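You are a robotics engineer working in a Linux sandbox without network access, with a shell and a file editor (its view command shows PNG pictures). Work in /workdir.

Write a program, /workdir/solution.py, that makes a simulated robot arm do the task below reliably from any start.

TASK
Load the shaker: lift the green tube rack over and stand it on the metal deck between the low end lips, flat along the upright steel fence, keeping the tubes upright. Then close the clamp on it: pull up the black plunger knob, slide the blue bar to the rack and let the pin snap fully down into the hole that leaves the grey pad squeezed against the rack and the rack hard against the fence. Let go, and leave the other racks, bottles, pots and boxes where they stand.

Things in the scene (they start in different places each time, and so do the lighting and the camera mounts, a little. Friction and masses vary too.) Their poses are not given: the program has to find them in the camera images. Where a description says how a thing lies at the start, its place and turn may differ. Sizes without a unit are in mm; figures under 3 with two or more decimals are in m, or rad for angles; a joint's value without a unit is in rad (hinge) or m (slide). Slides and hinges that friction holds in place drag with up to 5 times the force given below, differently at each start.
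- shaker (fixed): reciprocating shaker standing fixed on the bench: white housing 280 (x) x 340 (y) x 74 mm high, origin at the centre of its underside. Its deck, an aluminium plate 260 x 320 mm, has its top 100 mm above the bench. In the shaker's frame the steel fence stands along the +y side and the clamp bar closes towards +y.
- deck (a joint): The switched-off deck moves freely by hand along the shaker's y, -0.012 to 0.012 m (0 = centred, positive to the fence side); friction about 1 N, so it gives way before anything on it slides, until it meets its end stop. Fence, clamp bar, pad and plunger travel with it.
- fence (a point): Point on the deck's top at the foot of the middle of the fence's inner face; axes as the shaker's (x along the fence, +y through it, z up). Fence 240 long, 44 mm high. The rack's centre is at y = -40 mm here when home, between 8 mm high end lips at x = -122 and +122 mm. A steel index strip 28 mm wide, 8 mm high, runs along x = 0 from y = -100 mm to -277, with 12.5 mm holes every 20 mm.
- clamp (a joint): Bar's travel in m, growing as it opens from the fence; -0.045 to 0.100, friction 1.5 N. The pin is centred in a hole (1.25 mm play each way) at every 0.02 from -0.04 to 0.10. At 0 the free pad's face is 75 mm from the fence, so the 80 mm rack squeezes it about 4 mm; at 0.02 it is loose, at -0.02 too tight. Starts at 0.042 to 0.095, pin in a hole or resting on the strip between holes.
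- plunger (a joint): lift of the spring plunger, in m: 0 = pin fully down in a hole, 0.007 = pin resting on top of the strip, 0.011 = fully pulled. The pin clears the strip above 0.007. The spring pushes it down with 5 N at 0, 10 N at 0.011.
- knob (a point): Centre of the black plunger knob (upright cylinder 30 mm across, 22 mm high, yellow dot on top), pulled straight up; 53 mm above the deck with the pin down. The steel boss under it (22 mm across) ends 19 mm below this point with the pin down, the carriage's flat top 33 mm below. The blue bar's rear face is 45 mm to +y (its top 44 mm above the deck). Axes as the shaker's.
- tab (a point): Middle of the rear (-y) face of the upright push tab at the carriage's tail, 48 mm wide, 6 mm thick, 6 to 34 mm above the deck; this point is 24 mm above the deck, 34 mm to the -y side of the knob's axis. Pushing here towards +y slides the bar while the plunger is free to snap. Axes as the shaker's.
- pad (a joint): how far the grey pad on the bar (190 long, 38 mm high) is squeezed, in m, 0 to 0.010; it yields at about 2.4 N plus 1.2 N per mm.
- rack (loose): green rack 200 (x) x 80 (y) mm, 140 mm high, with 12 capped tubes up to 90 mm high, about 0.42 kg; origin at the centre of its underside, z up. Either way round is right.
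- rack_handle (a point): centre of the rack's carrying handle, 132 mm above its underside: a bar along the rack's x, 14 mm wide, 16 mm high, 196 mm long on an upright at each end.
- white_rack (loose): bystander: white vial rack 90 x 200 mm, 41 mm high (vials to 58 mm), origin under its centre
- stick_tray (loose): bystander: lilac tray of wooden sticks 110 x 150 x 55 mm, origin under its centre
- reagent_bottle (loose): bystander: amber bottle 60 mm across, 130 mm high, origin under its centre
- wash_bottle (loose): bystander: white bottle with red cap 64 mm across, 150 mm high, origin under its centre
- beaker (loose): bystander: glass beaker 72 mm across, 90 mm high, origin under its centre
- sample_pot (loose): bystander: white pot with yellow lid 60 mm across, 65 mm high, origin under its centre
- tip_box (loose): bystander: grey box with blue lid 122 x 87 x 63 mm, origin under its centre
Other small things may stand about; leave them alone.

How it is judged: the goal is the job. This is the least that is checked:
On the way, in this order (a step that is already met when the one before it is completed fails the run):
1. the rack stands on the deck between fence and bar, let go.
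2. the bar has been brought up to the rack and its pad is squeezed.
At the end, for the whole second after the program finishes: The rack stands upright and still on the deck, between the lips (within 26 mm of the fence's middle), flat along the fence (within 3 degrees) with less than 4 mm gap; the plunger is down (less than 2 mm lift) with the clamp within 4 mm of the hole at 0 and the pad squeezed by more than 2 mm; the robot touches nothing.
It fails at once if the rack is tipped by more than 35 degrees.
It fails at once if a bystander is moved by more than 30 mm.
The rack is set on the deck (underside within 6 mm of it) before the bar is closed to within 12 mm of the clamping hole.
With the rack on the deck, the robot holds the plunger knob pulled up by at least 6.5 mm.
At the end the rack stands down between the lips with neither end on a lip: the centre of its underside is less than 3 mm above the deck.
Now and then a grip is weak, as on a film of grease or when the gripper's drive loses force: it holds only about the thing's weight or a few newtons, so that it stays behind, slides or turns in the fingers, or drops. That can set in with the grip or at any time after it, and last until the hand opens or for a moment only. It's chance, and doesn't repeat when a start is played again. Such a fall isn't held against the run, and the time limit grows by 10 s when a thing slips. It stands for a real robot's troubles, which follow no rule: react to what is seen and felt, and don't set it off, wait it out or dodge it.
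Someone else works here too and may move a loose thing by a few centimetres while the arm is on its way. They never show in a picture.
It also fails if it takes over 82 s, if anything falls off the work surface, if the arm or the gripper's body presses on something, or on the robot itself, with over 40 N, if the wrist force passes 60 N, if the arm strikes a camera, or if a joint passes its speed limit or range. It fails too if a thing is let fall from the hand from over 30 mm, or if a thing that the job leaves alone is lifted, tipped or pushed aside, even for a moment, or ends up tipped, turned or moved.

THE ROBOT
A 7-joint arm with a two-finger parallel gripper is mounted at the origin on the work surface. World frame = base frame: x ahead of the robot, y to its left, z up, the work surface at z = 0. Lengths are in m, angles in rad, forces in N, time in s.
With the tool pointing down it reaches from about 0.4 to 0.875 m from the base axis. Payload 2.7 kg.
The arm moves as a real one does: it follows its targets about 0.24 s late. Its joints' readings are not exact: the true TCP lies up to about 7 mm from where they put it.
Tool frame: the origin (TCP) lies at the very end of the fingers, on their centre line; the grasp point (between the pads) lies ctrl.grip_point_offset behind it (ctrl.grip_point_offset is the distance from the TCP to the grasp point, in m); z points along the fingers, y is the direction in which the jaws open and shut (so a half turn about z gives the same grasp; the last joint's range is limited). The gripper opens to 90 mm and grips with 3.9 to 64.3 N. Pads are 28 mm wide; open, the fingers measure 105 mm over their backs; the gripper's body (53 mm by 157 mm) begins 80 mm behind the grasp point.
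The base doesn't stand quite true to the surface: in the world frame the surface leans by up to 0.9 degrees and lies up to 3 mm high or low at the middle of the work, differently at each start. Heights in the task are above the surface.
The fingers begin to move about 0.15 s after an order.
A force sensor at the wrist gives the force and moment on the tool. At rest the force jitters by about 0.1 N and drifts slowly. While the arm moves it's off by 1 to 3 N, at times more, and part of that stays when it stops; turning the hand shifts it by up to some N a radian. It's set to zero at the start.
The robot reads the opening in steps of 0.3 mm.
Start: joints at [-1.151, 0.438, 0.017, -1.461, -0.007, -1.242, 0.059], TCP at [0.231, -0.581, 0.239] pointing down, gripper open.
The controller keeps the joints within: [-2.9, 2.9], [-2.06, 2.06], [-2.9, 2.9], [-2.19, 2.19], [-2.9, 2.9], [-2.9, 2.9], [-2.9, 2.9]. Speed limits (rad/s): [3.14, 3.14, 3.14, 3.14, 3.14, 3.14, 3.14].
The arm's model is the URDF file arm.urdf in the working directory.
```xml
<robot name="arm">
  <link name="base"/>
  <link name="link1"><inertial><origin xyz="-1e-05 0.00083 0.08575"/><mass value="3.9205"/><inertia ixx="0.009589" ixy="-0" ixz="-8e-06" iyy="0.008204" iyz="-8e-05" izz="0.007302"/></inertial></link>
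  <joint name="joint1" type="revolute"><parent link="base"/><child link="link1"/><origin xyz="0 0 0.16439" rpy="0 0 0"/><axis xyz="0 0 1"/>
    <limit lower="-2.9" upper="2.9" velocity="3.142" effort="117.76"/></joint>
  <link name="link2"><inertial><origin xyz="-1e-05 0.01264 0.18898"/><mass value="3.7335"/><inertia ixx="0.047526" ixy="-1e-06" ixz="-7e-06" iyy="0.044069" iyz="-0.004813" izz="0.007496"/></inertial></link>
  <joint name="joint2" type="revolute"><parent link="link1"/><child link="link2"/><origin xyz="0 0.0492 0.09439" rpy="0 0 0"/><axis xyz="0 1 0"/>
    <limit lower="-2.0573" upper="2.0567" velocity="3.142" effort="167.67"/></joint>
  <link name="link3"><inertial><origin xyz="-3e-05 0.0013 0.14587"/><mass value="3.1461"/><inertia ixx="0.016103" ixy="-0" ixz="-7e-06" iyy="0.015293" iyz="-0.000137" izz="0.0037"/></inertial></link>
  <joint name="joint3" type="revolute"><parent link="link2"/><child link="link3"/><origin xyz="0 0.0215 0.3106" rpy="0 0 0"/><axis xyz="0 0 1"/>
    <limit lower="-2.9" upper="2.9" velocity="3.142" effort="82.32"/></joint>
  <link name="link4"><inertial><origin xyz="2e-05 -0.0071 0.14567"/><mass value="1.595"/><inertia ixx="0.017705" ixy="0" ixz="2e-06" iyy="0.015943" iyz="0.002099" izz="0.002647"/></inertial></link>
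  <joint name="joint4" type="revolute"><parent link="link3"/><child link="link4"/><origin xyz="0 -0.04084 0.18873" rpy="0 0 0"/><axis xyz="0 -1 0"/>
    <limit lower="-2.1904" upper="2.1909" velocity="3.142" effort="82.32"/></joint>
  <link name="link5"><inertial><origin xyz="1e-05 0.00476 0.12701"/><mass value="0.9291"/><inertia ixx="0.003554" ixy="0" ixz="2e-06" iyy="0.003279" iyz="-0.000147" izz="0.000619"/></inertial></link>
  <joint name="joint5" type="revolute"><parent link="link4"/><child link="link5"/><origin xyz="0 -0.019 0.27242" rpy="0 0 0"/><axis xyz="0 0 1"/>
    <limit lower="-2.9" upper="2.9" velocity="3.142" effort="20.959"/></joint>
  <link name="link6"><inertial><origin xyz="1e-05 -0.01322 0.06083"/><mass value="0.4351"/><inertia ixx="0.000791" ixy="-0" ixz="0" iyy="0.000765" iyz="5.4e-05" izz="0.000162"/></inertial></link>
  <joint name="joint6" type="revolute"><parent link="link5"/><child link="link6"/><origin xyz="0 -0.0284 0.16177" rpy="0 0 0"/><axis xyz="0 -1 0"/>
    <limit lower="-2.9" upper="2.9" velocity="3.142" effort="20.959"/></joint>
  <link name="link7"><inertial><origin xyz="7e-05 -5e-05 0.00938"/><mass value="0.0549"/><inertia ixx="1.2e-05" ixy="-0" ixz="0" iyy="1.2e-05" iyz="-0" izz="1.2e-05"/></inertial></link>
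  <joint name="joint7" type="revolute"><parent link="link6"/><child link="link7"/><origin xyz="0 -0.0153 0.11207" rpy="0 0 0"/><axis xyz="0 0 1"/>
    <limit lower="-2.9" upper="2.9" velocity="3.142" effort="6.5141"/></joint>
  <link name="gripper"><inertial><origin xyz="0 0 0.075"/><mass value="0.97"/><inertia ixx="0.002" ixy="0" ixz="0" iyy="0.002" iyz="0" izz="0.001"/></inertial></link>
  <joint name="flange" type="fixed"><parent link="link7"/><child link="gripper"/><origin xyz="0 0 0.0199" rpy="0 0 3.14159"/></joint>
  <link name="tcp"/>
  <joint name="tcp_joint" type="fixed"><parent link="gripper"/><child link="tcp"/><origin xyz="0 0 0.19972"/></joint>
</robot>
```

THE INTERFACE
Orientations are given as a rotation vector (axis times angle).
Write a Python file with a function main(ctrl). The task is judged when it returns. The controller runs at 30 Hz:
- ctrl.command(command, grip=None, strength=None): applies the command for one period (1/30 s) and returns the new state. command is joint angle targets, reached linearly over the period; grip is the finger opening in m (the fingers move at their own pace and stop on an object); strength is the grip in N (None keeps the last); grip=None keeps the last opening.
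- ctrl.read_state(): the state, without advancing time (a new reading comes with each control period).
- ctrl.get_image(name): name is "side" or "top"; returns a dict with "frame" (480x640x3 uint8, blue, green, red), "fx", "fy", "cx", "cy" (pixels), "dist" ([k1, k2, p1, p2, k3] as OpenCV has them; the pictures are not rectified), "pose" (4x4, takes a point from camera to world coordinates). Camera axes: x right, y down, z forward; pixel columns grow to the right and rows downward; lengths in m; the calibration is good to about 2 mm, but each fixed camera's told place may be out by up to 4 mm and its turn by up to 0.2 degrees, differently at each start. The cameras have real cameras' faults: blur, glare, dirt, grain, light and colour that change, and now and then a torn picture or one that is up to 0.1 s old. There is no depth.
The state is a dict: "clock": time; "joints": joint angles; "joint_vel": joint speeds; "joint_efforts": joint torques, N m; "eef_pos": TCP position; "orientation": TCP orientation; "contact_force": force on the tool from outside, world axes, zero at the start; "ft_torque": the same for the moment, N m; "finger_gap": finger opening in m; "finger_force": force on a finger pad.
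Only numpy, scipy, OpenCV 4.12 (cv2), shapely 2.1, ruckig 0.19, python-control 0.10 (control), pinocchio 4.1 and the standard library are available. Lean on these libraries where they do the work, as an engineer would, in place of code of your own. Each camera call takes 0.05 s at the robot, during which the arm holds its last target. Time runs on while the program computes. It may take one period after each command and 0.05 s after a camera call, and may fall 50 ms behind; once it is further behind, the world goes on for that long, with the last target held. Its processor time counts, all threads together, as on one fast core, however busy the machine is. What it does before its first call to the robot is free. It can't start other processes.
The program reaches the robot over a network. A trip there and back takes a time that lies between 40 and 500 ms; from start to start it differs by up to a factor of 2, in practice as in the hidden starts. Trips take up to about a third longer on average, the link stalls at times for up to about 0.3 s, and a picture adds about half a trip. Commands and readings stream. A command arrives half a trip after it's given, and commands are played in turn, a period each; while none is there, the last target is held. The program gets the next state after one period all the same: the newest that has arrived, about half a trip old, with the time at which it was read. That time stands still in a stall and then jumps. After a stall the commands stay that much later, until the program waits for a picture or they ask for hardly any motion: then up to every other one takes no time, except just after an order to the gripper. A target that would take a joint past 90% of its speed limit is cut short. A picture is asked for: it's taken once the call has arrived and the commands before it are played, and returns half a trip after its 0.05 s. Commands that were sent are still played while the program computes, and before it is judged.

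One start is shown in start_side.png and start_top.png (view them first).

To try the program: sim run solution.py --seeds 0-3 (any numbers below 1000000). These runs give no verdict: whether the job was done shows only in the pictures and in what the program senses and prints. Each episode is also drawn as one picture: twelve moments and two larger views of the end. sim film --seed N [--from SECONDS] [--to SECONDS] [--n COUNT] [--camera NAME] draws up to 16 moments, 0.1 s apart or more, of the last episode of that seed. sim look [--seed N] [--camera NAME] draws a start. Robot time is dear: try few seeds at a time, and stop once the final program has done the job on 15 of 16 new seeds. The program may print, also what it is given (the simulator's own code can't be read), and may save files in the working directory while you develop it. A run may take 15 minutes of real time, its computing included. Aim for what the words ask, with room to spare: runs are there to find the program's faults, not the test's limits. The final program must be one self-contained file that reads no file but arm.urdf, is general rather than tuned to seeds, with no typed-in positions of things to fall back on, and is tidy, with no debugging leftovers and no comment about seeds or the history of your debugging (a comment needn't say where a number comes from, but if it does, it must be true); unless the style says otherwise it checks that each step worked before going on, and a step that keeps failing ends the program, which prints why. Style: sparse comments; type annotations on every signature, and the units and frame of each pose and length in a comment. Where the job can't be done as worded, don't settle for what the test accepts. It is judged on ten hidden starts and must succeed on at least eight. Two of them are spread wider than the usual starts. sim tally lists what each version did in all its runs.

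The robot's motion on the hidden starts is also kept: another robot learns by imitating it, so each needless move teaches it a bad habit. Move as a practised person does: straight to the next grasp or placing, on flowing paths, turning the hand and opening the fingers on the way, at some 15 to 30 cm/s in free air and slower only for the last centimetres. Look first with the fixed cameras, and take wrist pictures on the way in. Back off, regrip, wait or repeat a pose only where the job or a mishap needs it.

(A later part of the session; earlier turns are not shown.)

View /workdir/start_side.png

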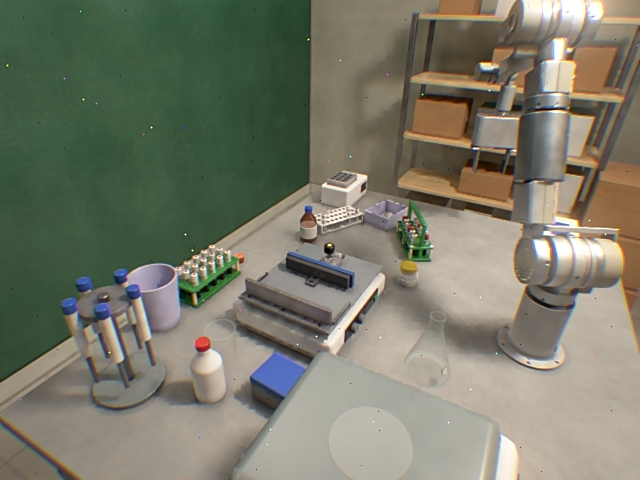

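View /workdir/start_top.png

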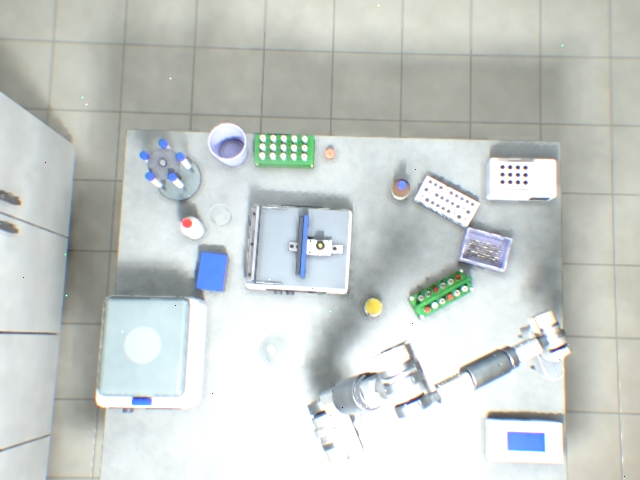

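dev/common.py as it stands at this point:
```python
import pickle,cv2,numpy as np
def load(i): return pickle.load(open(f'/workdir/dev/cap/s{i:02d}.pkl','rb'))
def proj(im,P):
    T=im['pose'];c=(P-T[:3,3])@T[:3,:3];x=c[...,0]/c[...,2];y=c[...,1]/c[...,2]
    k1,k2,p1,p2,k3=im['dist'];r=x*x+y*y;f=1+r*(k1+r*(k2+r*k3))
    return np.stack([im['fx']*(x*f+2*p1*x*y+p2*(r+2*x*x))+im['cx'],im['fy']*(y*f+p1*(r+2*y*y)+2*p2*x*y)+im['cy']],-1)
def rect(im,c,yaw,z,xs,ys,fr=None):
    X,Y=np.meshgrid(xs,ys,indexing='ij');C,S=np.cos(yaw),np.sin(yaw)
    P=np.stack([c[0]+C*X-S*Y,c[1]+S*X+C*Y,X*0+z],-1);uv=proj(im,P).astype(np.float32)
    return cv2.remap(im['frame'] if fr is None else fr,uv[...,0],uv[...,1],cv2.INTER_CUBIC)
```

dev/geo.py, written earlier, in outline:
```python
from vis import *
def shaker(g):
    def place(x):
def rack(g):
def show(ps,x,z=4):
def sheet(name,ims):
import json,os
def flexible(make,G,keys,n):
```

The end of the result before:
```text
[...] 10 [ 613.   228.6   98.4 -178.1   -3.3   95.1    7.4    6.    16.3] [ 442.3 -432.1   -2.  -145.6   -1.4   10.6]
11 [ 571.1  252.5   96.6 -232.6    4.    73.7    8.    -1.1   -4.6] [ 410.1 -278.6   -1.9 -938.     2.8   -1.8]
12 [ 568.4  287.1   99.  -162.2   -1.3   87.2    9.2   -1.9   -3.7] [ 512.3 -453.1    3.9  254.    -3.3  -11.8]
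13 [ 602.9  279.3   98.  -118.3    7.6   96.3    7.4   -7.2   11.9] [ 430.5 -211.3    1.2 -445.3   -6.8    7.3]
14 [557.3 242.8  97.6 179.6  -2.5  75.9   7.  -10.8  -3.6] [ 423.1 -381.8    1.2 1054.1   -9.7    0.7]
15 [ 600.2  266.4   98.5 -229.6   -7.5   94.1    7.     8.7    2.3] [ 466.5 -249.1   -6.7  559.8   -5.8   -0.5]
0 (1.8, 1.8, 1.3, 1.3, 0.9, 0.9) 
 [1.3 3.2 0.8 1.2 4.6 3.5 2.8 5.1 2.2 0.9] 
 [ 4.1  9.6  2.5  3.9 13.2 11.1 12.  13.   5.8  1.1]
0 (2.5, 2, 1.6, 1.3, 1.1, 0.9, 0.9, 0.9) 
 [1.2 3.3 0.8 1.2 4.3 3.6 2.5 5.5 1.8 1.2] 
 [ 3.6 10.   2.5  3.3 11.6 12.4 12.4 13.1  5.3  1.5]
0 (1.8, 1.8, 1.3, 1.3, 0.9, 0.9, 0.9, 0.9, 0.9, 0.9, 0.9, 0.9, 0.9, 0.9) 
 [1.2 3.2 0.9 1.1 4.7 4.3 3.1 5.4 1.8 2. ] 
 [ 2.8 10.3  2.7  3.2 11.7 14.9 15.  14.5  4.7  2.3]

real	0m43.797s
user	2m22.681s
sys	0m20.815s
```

```bash
cd /workdir/dev; cat > t4.py <<'E'
from common import *;from geo import *
import numpy as np
np.set_printoptions(precision=1,suppress=True,linewidth=200)
res=pickle.load(open('res.pkl','rb'))
def samp(v,T,P):
    uv=v.project(apply(T,P/1000)).astype(np.float32);sh=uv.shape[:-1];uv=uv.reshape(len(uv),-1,2)
    g=cv2.medianBlur(v.bgr.mean(2),1) if 0 else v.bgr.mean(2)
    return np.log(cv2.remap(g,uv[...,0],uv[...,1],cv2.INTER_LINEAR)+20).reshape(sh)
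im=np.full((16*70,1500,3),255,np.uint8)
def plot(r,c,ys,s,col):
    cv2.polylines(im,[np.c_[c*500+250+ys*7,r*70+55-s].astype(np.int32)],False,col)
    cv2.line(im,(c*500+250,r*70),(c*500+250,r*70+70),(128,)*3)
for i in range(16):
    d=load(i);x,y,sh=res[i];V=[View(n,d[n][0]) for n in('top','side')]
    for v,s in zip(V,sh):v.shift=s
    T=transform(x[:3],x[3],x[7],x[8]);ys=np.arange(-33,33,.5);sh=ys[:,None,None]*np.array([0,1,0]);out=[]
    ring=np.array([[np.cos(a),np.sin(a),0] for a in np.arange(8)*np.pi/4])
    for v,col in zip(V,((255,0,0),(0,0,255))):
        def spot(c,r):
            c=np.array(c,float);return np.percentile(samp(v,T,sh+c+r*ring),25,axis=1)-samp(v,T,sh+c+ring*1.5).mean(1)
        b=np.median([spot((u,15.5,3),7) for u in(-100,0,100)],0);plot(i,0,ys,b*100,col)
        h=spot((0,-110,8),9);plot(i,1,ys,h*50,col)
        def end(e):
            P=np.array([[-141,e,z] for z in(-70,-62,-54,-46)],float);return sum(samp(v,T,sh+P+[0,k*np.sign(e+135),0])*np.sign(k) for k in(-6,-3,3,6)).mean(1)/2
        p=end(-235)+end(-35);plot(i,2,ys+x[4]*1000,p*25,col)
        out+=[ys[b.argmax()],ys[np.where(abs(ys)<10,h,-9).argmax()],-ys[p.argmax()]]
    print(i,np.array(out),x[4]*1000)
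cv2.imwrite('a.png',im)
E
python t4.py
```

View /workdir/dev/a.png

```text
0 [ 0.5 -3.5 -1.  -2.  -4.5  3.5] 0.5353179450484488
1 [ 3.5 -2.   2.5  1.  -4.   8. ] 8.368478613240825
2 [ 5.  -0.5 -1.5  4.   0.  -0. ] 2.7658500369695225
3 [-0.5 -6.5 -5.5 -1.  -6.  -4.5] -5.832552830674697
4 [  3.   -2.  -13.5   1.5  -2.5 -13.5] -14.941923747371916
5 [ 4.  -2.5  4.5 -2.  -3.   7. ] 6.525944185680691
6 [ 2.5 -3.   0.5  2.  -4.   3. ] 1.3127383161507826
7 [ 4.5 -1.  -0.5  1.  -2.5  2.5] 2.5372097952517234
8 [  1.5  -3.5 -15.5  -3.5  -4.5 -11.5] -13.564835727863475
9 [ 25.5   1.    9.5  21.5  -1.5 -32.5] 7.116596198993276
10 [ 2.5 -3.  -4.5  1.  -1.5 -3.5] -3.287211927173218
11 [6.  1.  3.  5.  0.5 2.5] 4.021419333320176
12 [6.  0.  3.  5.  0.5 3.5] -1.2695377209545726
13 [ 4.  -1.   2.5  1.  -3.5  6. ] 7.614670226987712
14 [ 2.5 -3.  -4.   0.  -3.  -4.5] -2.5276611873495294
15 [ 5.5 -0.5 -7.5  3.5 -1.5 -5.5] -7.455842843984149
```

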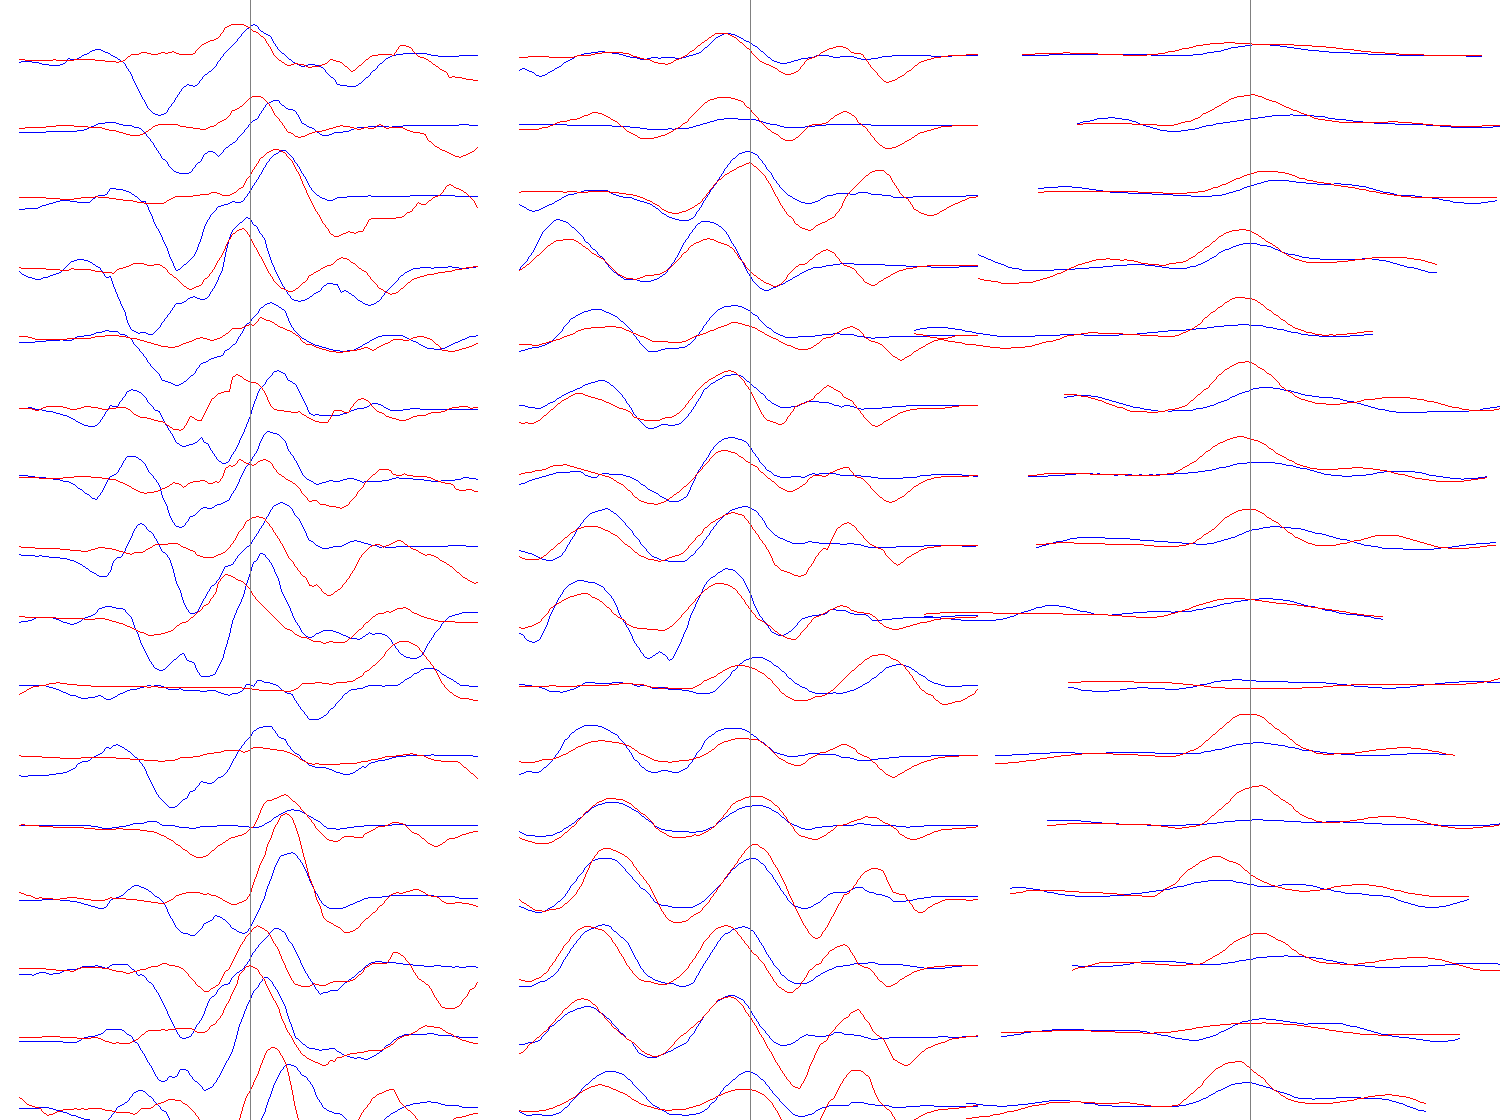

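```bash
cd /workdir/dev; cat > p_vision.py <<'E'
"""Load the green tube rack onto the shaker's deck and close the clamp on it.

Lengths are in m and angles in rad unless a comment says otherwise. "World" is the robot's base
frame. The "fence frame" has its origin at the fence point and the shaker's axes.
"""
from __future__ import annotations

from dataclasses import dataclass
from typing import Any, Callable, Sequence

import cv2
import numpy as np
import pinocchio as pin

Array = np.ndarray
cv2.setNumThreads(1)

DECK_HEIGHT = 0.100  # m above the bench
DECK_STOP = 0.012  # m, deck travel from centred to the stop on the fence side
KNOB_TO_FENCE = 0.150  # m along the shaker's y with the clamp at 0
KNOB_HEIGHT = 0.053  # m above the deck with the pin down
HANDLE_HEIGHT = 0.132  # m above the rack's underside
RACK_HALF_WIDTH = 0.040  # m


class Failed(Exception):
    """A step that could not be made to work."""


def transform(xyz: Sequence[float], yaw: float = 0.0, roll: float = 0.0, pitch: float = 0.0) -> Array:
    """4x4 pose from a position (m) and angles (rad), in the frame they are given in."""
    pose = np.eye(4)
    pose[:3, :3] = pin.rpy.rpyToMatrix(float(roll), float(pitch), float(yaw))
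    pose[:3, 3] = xyz
    return pose


def apply(pose: Array, points: Array | Sequence[float]) -> Array:
    """Points (m) taken from the pose's own frame to its parent frame."""
    return np.asarray(points) @ pose[:3, :3].T + pose[:3, 3]


# ---------------------------------------------------------------- pictures and models

class View:
    """One picture with its calibration."""

    def __init__(self, name: str, image: dict[str, Any], shift: Array) -> None:
        self.name, self.image = name, image
        self.shift = shift  # px, correction for the camera's told pose
        self.origin = image["pose"][:3, 3]  # m, world
        self.bgr = image["frame"].astype(np.float32)
        self.free = np.ones(self.bgr.shape[:2], np.uint8)  # 0 where something is in the way

    def project(self, points: Array) -> Array:
        """Pixels of world points (m)."""
        im = self.image
        local = (points - self.origin) @ im["pose"][:3, :3]
        x, y = local[..., 0] / local[..., 2], local[..., 1] / local[..., 2]
        k1, k2, p1, p2, k3 = im["dist"]
        r = x * x + y * y
        radial = 1 + r * (k1 + r * (k2 + r * k3))
        u = x * radial + 2 * p1 * x * y + p2 * (r + 2 * x * x)
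        v = y * radial + p1 * (r + 2 * y * y) + 2 * p2 * x * y
        return np.stack([im["fx"] * u + im["cx"], im["fy"] * v + im["cy"]], -1) + self.shift

    def sample(self, layer: Array, points: Array) -> Array:
        """Values of a picture-sized layer at a 2-D array of world points (m)."""
        return cv2.remap(layer, self.project(points).astype(np.float32), None, cv2.INTER_LINEAR)

    def hide(self, model: Model, pose: Array) -> None:
        """Ignore the pixels that a model covers."""
        pixels = model.pixels(self, pose).round().astype(np.int32)
        for first, last in zip(model.start, model.start[1:]):
            outline = cv2.convexHull(pixels[first:last])
            cv2.fillConvexPoly(self.free, outline, 0)
            cv2.polylines(self.free, [outline], True, 0, 2)


@dataclass
class Part:
    """An upright prism; parts of one paint share their colours."""
    paint: str
    points: Array  # m, model frame: the bottom ring, then the top ring


def box(paint: str, x: Sequence[float], y: Sequence[float], z: Sequence[float]) -> Part:
    """Box from its extents in mm, model frame."""
    ring = [(x[0], y[0]), (x[1], y[0]), (x[1], y[1]), (x[0], y[1])]
    return Part(paint, np.array([(*corner, h) for h in z for corner in ring]) / 1000)


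def rod(paint: str, x: float, y: float, radius: float, z: Sequence[float]) -> Part:
    """Upright cylinder, sizes in mm, model frame."""
    turns = np.arange(10) * np.pi / 5
    ring = [(x + 1.03 * radius * np.cos(t), y + 1.03 * radius * np.sin(t)) for t in turns]
    return Part(paint, np.array([(*corner, h) for h in z for corner in ring]) / 1000)


class Model:
    """Parts placed by a pose vector: x, y, z (m, world), yaw, roll, pitch (rad), lift (m)."""

    def __init__(self, parts: list[Part], lifting: Sequence[str] = ()) -> None:
        self.parts = parts
        self.points = np.vstack([p.points for p in parts])
        self.start = np.cumsum([0] + [len(p.points) for p in parts])
        self.lifts = np.vstack([np.tile([0, 0, p.paint in lifting], (len(p.points), 1)) for p in parts])

    def pixels(self, view: View, pose: Array) -> Array:
        return view.project(apply(transform(pose[:3], *pose[3:6]), self.points + self.lifts * pose[6]))

    def faces(self, view: View, pose: Array) -> list[tuple[int, Array]]:
        """Colour number and corner indices of the faces turned to the camera, back to front."""
        eye = apply(np.linalg.inv(transform(pose[:3], *pose[3:6])), view.origin)
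        pixels = self.pixels(view, pose).astype(np.float32)
        low = np.minimum.reduceat(self.points, self.start[:-1])
        high = np.maximum.reduceat(self.points, self.start[:-1])
        apart = high[:, None] <= low[None] + 1e-4
        behind = ((apart & (eye > high)[:, None]) | (apart.transpose(1, 0, 2) & (eye < low)[:, None])).any(2)
        behind = behind & ~behind.T
        waiting = behind.sum(0).astype(float)
        colours: dict[tuple[str, int], int] = {}
        faces = []
        for _ in self.parts:
            i = int(np.argmin(waiting))
            waiting -= behind[i]
            waiting[i] = np.inf
            first, n = self.start[i], len(self.parts[i].points) // 2
            if n == 4:
                seen = (eye[1] < low[i, 1], eye[0] > high[i, 0], eye[1] > high[i, 1], eye[0] < low[i, 0])
                sides = [(k, np.array([k, (k + 1) % 4, (k + 1) % 4 + 4, k + 4])) for k in range(4) if seen[k]]
            else:
                sides = [(0, cv2.convexHull(pixels[first:first + 2 * n], returnPoints=False)[:, 0])]
            for side, corners in sides + [(-1, np.arange(n, 2 * n))]:
                faces.append((colours.setdefault((self.parts[i].paint, side), len(colours) + 1), first + corners))
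        return faces


# Tube x, y (mm, rack frame) and whether its cap is red.
TUBES = [(side * (k - 2.5) * 28, side * 21, k % 3 == 2) for side in (-1, 1) for k in range(6)]


def rack_model() -> Model:
    parts = [box("base", (-100, 100), (-40, 40), (0, 10)), box("plate", (-100, 100), (-40, 40), (48.5, 55.5)),
             box("handle", (-98, 98), (-7, 7), (124, 140))]
    for side in (-1, 1):
        parts.append(box("handle", sorted((86 * side, 98 * side)), (-6, 6), (55.5, 124)))
        parts += [rod("post", x, 34 * side, 5, (10, 48.5)) for x in (-94, 0, 94)]
        parts += [rod("stud", x, 34 * side, 5, (55.5, 57.5)) for x in (-94, 94)]
    for x, y, red in TUBES:
        parts += [rod("sample", x, y, 8, (10, 48.5)), rod("tube", x, y, 8, (55.5, 72.5)),
                  rod("red cap" if red else "cap", x, y, 9.5, (72.5, 90))]
    return Model(parts)


RACK = rack_model()
# Origin on the deck's top under the knob, axes as the shaker's.
CARRIAGE = Model([
    box("pad", (-95, 95), (64.5, 75), (3, 41)), box("bar", (-99.5, 99.5), (45, 60), (4, 44)),
    box("carriage", (-24, 24), (-28, 45), (4, 20)), box("tab", (-24, 24), (-34, -28), (6, 34)),
    rod("boss", 0, 0, 11, (20, 34)), rod("knob", 0, 0, 15, (42, 64)), rod("dot", 0, 0, 8, (64, 64.3)),
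], lifting=("knob", "dot"))


# ---------------------------------------------------------------- fitting a model to pictures

FINE = 3  # samples per pixel and axis when drawing
OPPONENT = np.array([[1 / 3, 1 / 3, 1 / 3], [1, -0.5, -0.5], [0, 1, -1]], np.float32)
AIM_SPREAD = {"top": 1.3, "side": 1.0}  # px, how far a camera's told pose is trusted


def bandpass(layer: Array, blur: float) -> Array:
    """Drop grain and smooth shading."""
    layer = cv2.GaussianBlur(layer, (2 * round(2 * blur) + 1,) * 2, blur)
    return layer - cv2.blur(layer, (9, 9))


class Comparison:
    """A model drawn into a view, each face in the colour that suits the picture best."""

    def __init__(self, view: View, model: Model, pose: Array, blur: float) -> None:
        self.view, self.model, self.pose, self.blur = view, model, pose.copy(), blur
        self.faces = model.faces(view, pose)
        pixels = model.pixels(view, pose)
        size = np.array(view.free.shape[::-1])
        self.corner = np.clip(pixels.min(0) - 6, 0, size - 16).astype(int)
        end = np.clip(pixels.max(0) + 7, self.corner + 16, size).astype(int)
        crop = np.s_[self.corner[1]:end[1], self.corner[0]:end[0]]
        self.width, self.height = end - self.corner
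        self.pixels = pixels - self.corner
        fine = (((self.pixels + 0.5) * FINE - 0.5) * 16).round().astype(np.int32)
        self.drawn = np.zeros((self.height * FINE, self.width * FINE), np.uint8)
        for k, (_, corners) in enumerate(self.faces):
            cv2.fillConvexPoly(self.drawn, fine[corners], k + 1, cv2.LINE_8, 4)
        paints = np.array([0] + [paint for paint, _ in self.faces], np.uint8)[self.drawn]
        edges = cv2.morphologyEx(paints[1::FINE, 1::FINE], cv2.MORPH_GRADIENT, np.ones((7, 7), np.uint8))
        self.used = np.flatnonzero((edges > 0) & (view.free[crop] > 0))
        self.visible = len(self.used) >= 100
        self.match = np.zeros(3)  # explained share of brightness, blue-yellow and green-red
        if self.visible:
            self.solve_colours(paints, self.pick(bandpass(cv2.transform(view.bgr[crop], OPPONENT), blur)))

    def pick(self, layer: Array) -> Array:
        return layer.reshape(self.width * self.height, -1).take(self.used, axis=0)

    def solve_colours(self, paints: Array, seen: Array) -> None:
        self.cover = np.stack([
            cv2.resize((paints == k).view(np.uint8) * 255, (self.width, self.height), interpolation=cv2.INTER_AREA)
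            for k in range(1, paints.max() + 1)]).astype(np.float32) / 255
        self.basis = np.stack([bandpass(c, np.hypot(self.blur, 0.45)).take(self.used) for c in self.cover])
        ridge = 0.2 / self.blur ** 2 * np.eye(len(self.basis), dtype=np.float32)
        weight = np.ones(len(self.used), np.float32)
        for _ in range(3):
            self.weight = weight
            self.solver = np.linalg.inv(self.basis * weight @ self.basis.T + ridge) @ (self.basis * weight)
            self.colours = self.solver @ seen
            self.error = seen - self.basis.T @ self.colours
            self.noise = np.maximum(1.25 * np.abs(self.error).mean(0), 0.5)
            weight = 1 / (1 + ((self.error / self.noise) ** 2).sum(1) / 6)
        self.match = 1 - (self.error ** 2).sum(0) / ((seen ** 2).sum(0) + 1)

    def equations(self) -> tuple[Array, Array]:
        """Normal equations for a change of the pose vector and of the view's shift."""
        n = len(self.pose)
        moves = np.stack([(self.model.pixels(self.view, self.pose + step) - self.corner - self.pixels) / 1e-5
                          for step in 1e-5 * np.eye(n)], -1)
        # Each pixel moves with the foremost face near it, as an affine flow through that face's corners.
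        corners = np.array([np.resize(c, 12) for _, c in self.faces])
        middle = self.pixels[corners].mean(1)
        local = np.dstack([self.pixels[corners] - middle[:, None], np.ones(corners.shape)])
        across = local.transpose(0, 2, 1)
        flow = np.linalg.solve(across @ local + np.diag([2, 2, 0]), across @ moves[corners].reshape(-1, 12, 2 * n))
        front = cv2.dilate(self.drawn, np.ones((3 * FINE, 3 * FINE), np.uint8))[1::FINE, 1::FINE].ravel()
        picture = np.tensordot(self.cover, self.colours, (0, 0)) / self.noise
        du, dv = (g.reshape(-1, 3) for g in np.gradient(picture, axis=(1, 0)))
        at = np.flatnonzero((np.abs(du).sum(1) + np.abs(dv).sum(1) > 1e-3) & (front > 0))
        face = front[at] - 1
        offset = np.stack([at % self.width, at // self.width], 1) - middle[face]
        move = flow[face, 0] * offset[:, :1] + flow[face, 1] * offset[:, 1:] + flow[face, 2]
        slope = np.zeros((self.width * self.height, 3, n + 2), np.float32)
        slope[at, :, :n] = du[at, :, None] * move[:, None, :n] + dv[at, :, None] * move[:, None, n:]
        slope[at, :, n], slope[at, :, n + 1] = du[at], dv[at]
        slope = -self.pick(bandpass(slope.reshape(self.height, self.width, -1), self.blur))
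        slope -= self.basis.T @ (self.solver @ slope)
        scale = np.sqrt(self.weight)[:, None] / (6 * self.blur)
        slope = (slope * scale).reshape(-1, n + 2).astype(float)
        return slope.T @ slope, slope.T @ (self.error / self.noise * scale).ravel()


def fit(model: Model, views: list[View], guess: Array, spread: Sequence[float],
        blurs: Sequence[float] = (1.8, 1.8, 1.3, 0.9, 0.9), aim: bool = False) -> tuple[Array, Array]:
    """Pose vector near a guess of the given spread, and each view's match.

    With aim, the views' shifts are corrected too, so that the cameras agree.
    """
    pose, n = guess.astype(float), len(guess)
    trust = np.r_[np.maximum(spread, 1e-6) ** -2.0,
                  np.repeat([AIM_SPREAD[v.name] ** -2 if aim else 1e9 for v in views], 2)]
    for blur in blurs:
        hessian = np.diag(trust)
        gradient = trust * np.r_[guess - pose, np.concatenate([-v.shift * aim for v in views])]
        comparisons = [Comparison(view, model, pose, blur) for view in views]
        for k, comparison in enumerate(comparisons):
            if comparison.visible:
                rows = np.r_[:n, n + 2 * k, n + 2 * k + 1]
                square, pull = comparison.equations()
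                hessian[np.ix_(rows, rows)] += square
                gradient[rows] += pull
        step = np.linalg.solve(hessian, gradient)
        pose += step[:n]
        for view, change in zip(views, step[n:].reshape(-1, 2)):
            view.shift = view.shift + change * aim
    return pose, np.array([c.match for c in comparisons])


# ---------------------------------------------------------------- finding things

CELL = 0.005  # m, search grid
WORKSPACE = (np.array([0.25, -0.75]), np.array([0.95, 0.55]))  # m, world x and y
Pattern = Callable[[Array, Array], Array]  # value at x, y (m) in a thing's own frame
Cue = tuple[View, Sequence[float], float, Pattern]  # view, colour mix, world height (m), pattern


def bar_pattern(x: Array, y: Array) -> Array:
    return (abs(x) < 0.1) & (abs(y) < 0.008)


def rack_pattern(x: Array, y: Array) -> Array:
    value = ((abs(x) < 0.1) & (abs(y) < RACK_HALF_WIDTH)).astype(float)
    for tube_x, tube_y, red in TUBES:
        value[np.hypot(x - tube_x / 1000, y - tube_y / 1000) < 0.0095] = -1.5 * red
    return value


def search(cues: list[Cue], area: tuple[Array, Array], yaws: Array) -> tuple[Array, float]:
    """Best x, y (m, world) and yaw of patterns in level slices of the pictures, and their mean correlation."""
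    reach = 24  # cells from a pattern's centre to its border
    xs, ys = (np.arange(low - reach * CELL, high + reach * CELL, CELL) for low, high in zip(*area))
    grid = np.stack(np.meshgrid(xs, ys, [0.0], indexing="ij"), -1)[:, :, 0]
    u, v = np.mgrid[-reach:reach + 1, -reach:reach + 1] * CELL
    slices = []
    for view, mix, height, _ in cues:
        tint = cv2.GaussianBlur(view.bgr @ np.float32(mix), (3, 3), 0.7)
        layer = view.sample(tint, grid + [0, 0, height])
        layer = (layer - np.median(layer)) * view.sample(view.free, grid + [0, 0, height])
        energy = cv2.blur(layer ** 2, (2 * reach - 7,) * 2) - cv2.blur(layer, (2 * reach - 7,) * 2) ** 2
        slices.append((layer, (2 * reach - 7) * np.sqrt(energy + 9)))
    best, best_score = np.zeros(3), -np.inf
    for yaw in yaws:
        x, y = u * np.cos(yaw) + v * np.sin(yaw), v * np.cos(yaw) - u * np.sin(yaw)
        score = 0
        for (layer, norm), (*_, pattern) in zip(slices, cues):
            shape = cv2.GaussianBlur(pattern(x, y).astype(np.float32), (3, 3), 0.6)
            rim = cv2.dilate((abs(shape) > 0.1).view(np.uint8), np.ones((5, 5), np.uint8)) > 0
            shape[rim] -= shape[rim].mean()
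            score = score + cv2.filter2D(layer, -1, shape / np.linalg.norm(shape)) / norm / len(cues)
        _, top, _, (j, i) = cv2.minMaxLoc(score[reach:-reach, reach:-reach])
        if top > best_score:
            best, best_score = np.array([xs[i + reach], ys[j + reach], yaw]), top
    return best, best_score


@dataclass
class Shaker:
    frame: Array  # 4x4, fence frame in the world (m)
    clamp: float  # m, the bar's travel
    deck: float  # m, the deck's travel
    lift: float  # m, the plunger's lift

    @property
    def yaw(self) -> float:
        return float(np.arctan2(self.frame[1, 0], self.frame[0, 0]))

    @property
    def carriage(self) -> Array:
        """Pose vector of the carriage model (m, rad, world)."""
        return np.r_[apply(self.frame, [0, -KNOB_TO_FENCE - self.clamp, 0]), self.yaw, 0, 0, self.lift]


def brightness_along(view: View, frame: Array, points: Array, slides: Array) -> Array:
    """Log brightness at points (mm, in frame) as they slide along the frame's y (m)."""
    world = apply(frame, points / 1000 + slides[:, None, None] * [0, 1, 0])
    return view.sample(np.log(view.bgr @ np.full(3, 1 / 3, np.float32) + 20), world)


def measure_clamp(views: list[View], frame: Array, clamps: Array) -> float:
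    """Clamp travel (m) from the fence's dark bolts and the strip's holes; frame is the fence frame at clamp 0."""
    ring = np.array([[np.cos(t), np.sin(t), 0] for t in np.arange(8) * np.pi / 4])

    def darkness(view: View, centre: Sequence[float], radius: float) -> Array:
        values = brightness_along(view, frame, np.vstack([radius * ring, 1.5 * ring]) + centre, clamps)
        return np.percentile(values[:, :8], 25, axis=1) - values[:, 8:].mean(1)

    bolts = sum(np.median([darkness(view, (x, 21, 4.5), 7) for x in (-100, 0, 100)], 0) for view in views)
    rough = clamps[np.argmax(bolts)]
    holes = sum(darkness(view, (0, -110, 8), 9) for view in views) * (rough > 0.03)
    return float(clamps[np.argmax(np.where(abs(clamps - rough) < 0.007, bolts + holes, -np.inf))])


def measure_deck(views: list[View], frame: Array) -> float:
    """Deck travel (m) from the ends of the dark control panel on the housing; frame is the fence frame."""
    travels = np.arange(-0.016, 0.016, 0.0005)
    contrast = np.zeros(len(travels))
    for view in views:
        for end in (-1, 1):
            for outward in (-6, -3, 3, 6):
                points = np.array([[-141, -129 + end * (100 + outward), z] for z in (-70, -62, -54, -46)])
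                contrast += np.sign(outward) * brightness_along(view, frame, points, -travels).mean(1)
    return float(np.clip(travels[np.argmax(contrast)], -DECK_STOP, DECK_STOP))


def find_shaker(views: list[View]) -> Shaker | None:
    """Search the bench for the clamp, and bring the cameras to agree on it."""
    cues = [(view, (1, 0, -1), DECK_HEIGHT + 0.044, bar_pattern) for view in views]
    (x, y, yaw), score = search(cues, WORKSPACE, np.radians(np.arange(-44, 45, 4)))
    knob = apply(transform((x, y, DECK_HEIGHT), yaw), [0, -0.0525, 0])
    pose, match = fit(CARRIAGE, views, np.r_[knob, yaw, 0, 0, 0.005], (0.05, 0.05, 0.002, 0.1, 0, 0, 0.005),
                      blurs=(2.2, 1.8, 1.8, 1.3, 1.3, 0.9, 0.9), aim=True)
    print('DBG bar', score, (match * 100).round().ravel(), ((pose[:3] - knob) * 1000).round(1))
    if match[:, 1].max() < 0.5:
        return None
    closed = transform(pose[:3], pose[3]) @ transform((0, KNOB_TO_FENCE, 0))
    clamp = measure_clamp(views, closed, np.arange(0.030, 0.105, 0.0005))
    frame = closed @ transform((0, clamp, 0))
    return Shaker(frame, clamp, measure_deck(views, frame), pose[6])


def find_rack(views: list[View], area: tuple[Array, Array], height: float) -> tuple[Array, float]:
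    """Pose vector (m, rad, world) and match of the rack, its underside near the given height (m, world)."""
    top, side = views
    cues = [(top, (0, 1, -1), height + 0.075, rack_pattern), (side, (0, 1, -1), height + 0.135, bar_pattern)]
    (x, y, yaw), score = search(cues, area, np.radians(np.arange(-90, 90, 6)))
    pose, match = fit(RACK, views, np.array([x, y, height, yaw, 0, 0, 0]), (0.05, 0.05, 0.004, 0.2, 0.01, 0.01, 0))
    print('DBG rack', score, (match * 100).round().ravel(), ((pose[:4] - [x, y, height, yaw]) * 1000).round(1))
    return pose, float(match[:, 2].max())
E
cat > t5.py <<'E'
from common import *;from p_vision import *;import time
np.set_printoptions(precision=1,suppress=True,linewidth=200)
for i in range(16):
    d=load(i)
    for k in range(2):
        V=[View(n,d[n][k],np.zeros(2)) for n in('top','side')];t=time.process_time();s=find_shaker(V);t1=time.process_time();r,m=find_rack(V,WORKSPACE,0)
        print(i,np.r_[s.frame[:3,3],s.yaw,s.clamp,s.deck,s.lift]*1000,V[0].shift,V[1].shift,r[:6]*1000,round(t1-t,2),round(time.process_time()-t1,2))
E
export OPENBLAS_NUM_THREADS=1; python t5.py > o.txt; grep -v DBG o.txt; grep "DBG bar" o.txt | awk 'NR%2';  grep "DBG rack" o.txt | awk 'NR%2'
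```

```text
0 [530.6 279.4 100.5 226.9  43.    0.5   6.8] [-2.   0.6] [ 0.2 -0.4] [  543.2  -289.5     1.  -1470.4    -3.5     5.2] 1.87 2.16
0 [530.5 279.3 100.5 227.2  43.    0.5   6.7] [-2.   0.6] [ 0.2 -0.4] [  543.2  -289.6     1.  -1470.2    -3.4     5.3] 1.29 1.61
1 [581.5 280.1  99.3  35.7  53.5   9.5   6.9] [-1.6 -0.4] [0.6 0.8] [ 582.7 -195.9   -0.7  -84.     0.2    2.7] 1.56 1.99
1 [581.5 280.1  99.3  35.7  53.5   9.5   6.9] [-1.6 -0.4] [0.6 0.8] [ 582.7 -195.9   -0.7  -84.     0.5    2.6] 1.6 2.03
2 [528.7 237.4  98.3  38.2  48.    3.5   6.9] [1.1 0. ] [0.  0.1] [  476.9  -274.3    -2.4 -1295.7     8.      6.2] 1.62 2.07
2 [528.3 237.8  98.4  38.6  48.    3.    7.1] [ 1.2 -0. ] [0. 0.] [  476.7  -273.8    -2.4 -1295.1     8.5     6.1] 1.63 2.05
3 [ 579.7  228.2   98.2 -205.    76.5   -6.     7.8] [-0.3  0.1] [0.3 1. ] [ 545.5 -326.6   -2.1 -226.9    2.2   -4.9] 1.86 2.38
3 [ 579.5  228.6   98.2 -204.3   76.5   -6.     7.7] [-0.3  0.1] [0.4 0.9] [ 545.5 -326.5   -2.3 -226.4    2.5   -5.1] 1.81 2.36
4 [ 593.6  251.6   99.5 -109.1   94.    -9.     5.8] [-1.2  0.9] [-0.1  0.7] [  508.1  -388.4    -3.1 -1511.8    11.      3.2] 1.89 2.37
4 [ 593.3  252.2   99.7 -108.9   94.5   -9.     5.9] [-1.2  0.8] [-0.1  0.7] [  507.8  -388.2    -3.  -1512.     11.2     2.8] 1.91 1.94
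5 [ 616.   254.7   99.7 -209.3   71.    10.5    7.2] [0.1 1.2] [-0.9  0.6] [ 553.8 -398.6    0.9 -553.9   -4.4    5.3] 1.73 2.22
5 [ 616.2  253.7   99.7 -210.3   70.    10.     7.6] [0.1 1.2] [-0.9  0.6] [ 554.1 -398.7    0.7 -554.3   -4.6    3.3] 1.93 2.34
6 [572.4 237.8  99.9 -55.4  48.5   3.    7.9] [-0.3  0.8] [-0.5  0.1] [  426.1  -216.7     0.5 -1162.6    -7.6     0.9] 1.84 2.34
6 [572.4 237.5 100.  -55.8  48.    3.    7.8] [-0.4  0.8] [-0.4  0.1] [  425.8  -216.7     0.5 -1161.9    -8.5     0.5] 1.95 2.05
7 [ 588.5  274.4   99.2 -134.6   66.5    4.5    7.1] [-0.2  0.8] [-0.1 -0.1] [ 466.6 -193.2   -3.6 1284.1   -6.2  -10.1] 1.56 2.22
7 [ 588.4  274.3   99.3 -134.8   66.5    4.5    7.2] [-0.3  0.8] [-0.1 -0.1] [ 466.5 -193.3   -3.5 1284.    -5.9  -10.2] 1.86 2.1
8 [530.9 265.8 100.1 147.   67.5 -10.5   7.5] [-0.5 -0.5] [ 0.3 -0. ] [ 568.  -206.7    1.9  855.9   -4.7   -2.6] 1.83 2.2
8 [530.8 266.2 100.3 146.6  67.5 -10.    7.5] [-0.3 -0.5] [ 0.3 -0.1] [ 567.8 -206.3    2.1  855.9   -4.6   -2.4] 1.62 2.06
9 [531.3 352.8  98.8 139.4  40.5 -12.    6.2] [ 2.  -0.9] [-0.2  1.2] [ 571.1 -361.8    1.3 -183.1  -10.1   11.3] 1.85 2.39
DBG bar 0.5822503566741943 [67. 97. 95. 66. 94. 88.] [ 8.1 -2.3  0.5]
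DBG bar 0.5883891582489014 [65. 88. 80. 63. 95. 75.] [ 0.1 -5.9 -0.7]
DBG bar 0.5287994742393494 [68. 97. 92. 49. 93. 86.] [-2.4  1.9 -1.7]
DBG bar 0.5768886804580688 [59. 95. 77. 58. 94. 83.] [-0.5 -2.2 -1.8]
DBG bar 0.6295610070228577 [69. 97. 95. 55. 95. 88.] [-0.7 -4.  -0.5]
DBG bar 0.5628760457038879 [66. 97. 95. 35. 90. 80.] [ 1.  -0.1 -0.3]
DBG bar 0.5961102247238159 [68. 96. 80. 66. 93. 81.] [ 5.  -3.  -0.1]
DBG bar 0.6593508720397949 [70. 97. 96. 57. 94. 87.] [ 6.8 -3.2 -0.8]
DBG bar 0.6217139959335327 [65. 94. 88. 56. 94. 65.] [-4.6 -2.4  0.1]
DBG bar 0.29361218214035034 [73. 64. 27. 13. 31. 28.] [ 5.4  1.1 -1.2]
DBG rack 0.5760668516159058 [86. 58. 91. 60. 54. 84.] [-1.8  0.5  1.  -4.3]
DBG rack 0.5139091610908508 [90. 60. 94. 67. 71. 85.] [-2.3 -0.9 -0.7 20.7]
DBG rack 0.7300254106521606 [86. 56. 95. 56. 63. 85.] [  1.9   0.7  -2.4 -39.1]
DBG rack 0.45816734433174133 [89. 51. 88. 52. 66. 83.] [  0.5  -1.6  -2.1 -17.4]
DBG rack 0.5133482217788696 [91. 60. 86. 62. 39. 78.] [  3.1   1.6  -3.1 -45.8]
DBG rack 0.5506023168563843 [75. 46. 88. 53. 34. 75.] [ -1.2   1.4   0.9 -30.3]
DBG rack 0.6149271726608276 [84. 42. 91. 59. 29. 74.] [ -3.9   3.3   0.5 -10.7]
DBG rack 0.5756680965423584 [86. 49. 95. 57. 35. 77.] [ 1.6  1.8 -3.6 27.5]
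DBG rack 0.4943106174468994 [91. 58. 87. 42. 40. 78.] [-2.   3.3  1.9 18.2]
DBG rack 0.44645434617996216 [82. 59. 85. 73. 61. 84.] [ 1.1 -1.8  1.3 26.4]
Traceback (most recent call last):
  File "/workdir/dev/t5.py", line 7, in <module>
    print(i,np.r_[s.frame[:3,3],s.yaw,s.clamp,s.deck,s.lift]*1000,V[0].shift,V[1].shift,r[:6]*1000,round(t1-t,2),round(time.process_time()-t1,2))
                  ^^^^^^^
AttributeError: 'NoneType' object has no attribute 'frame'
```

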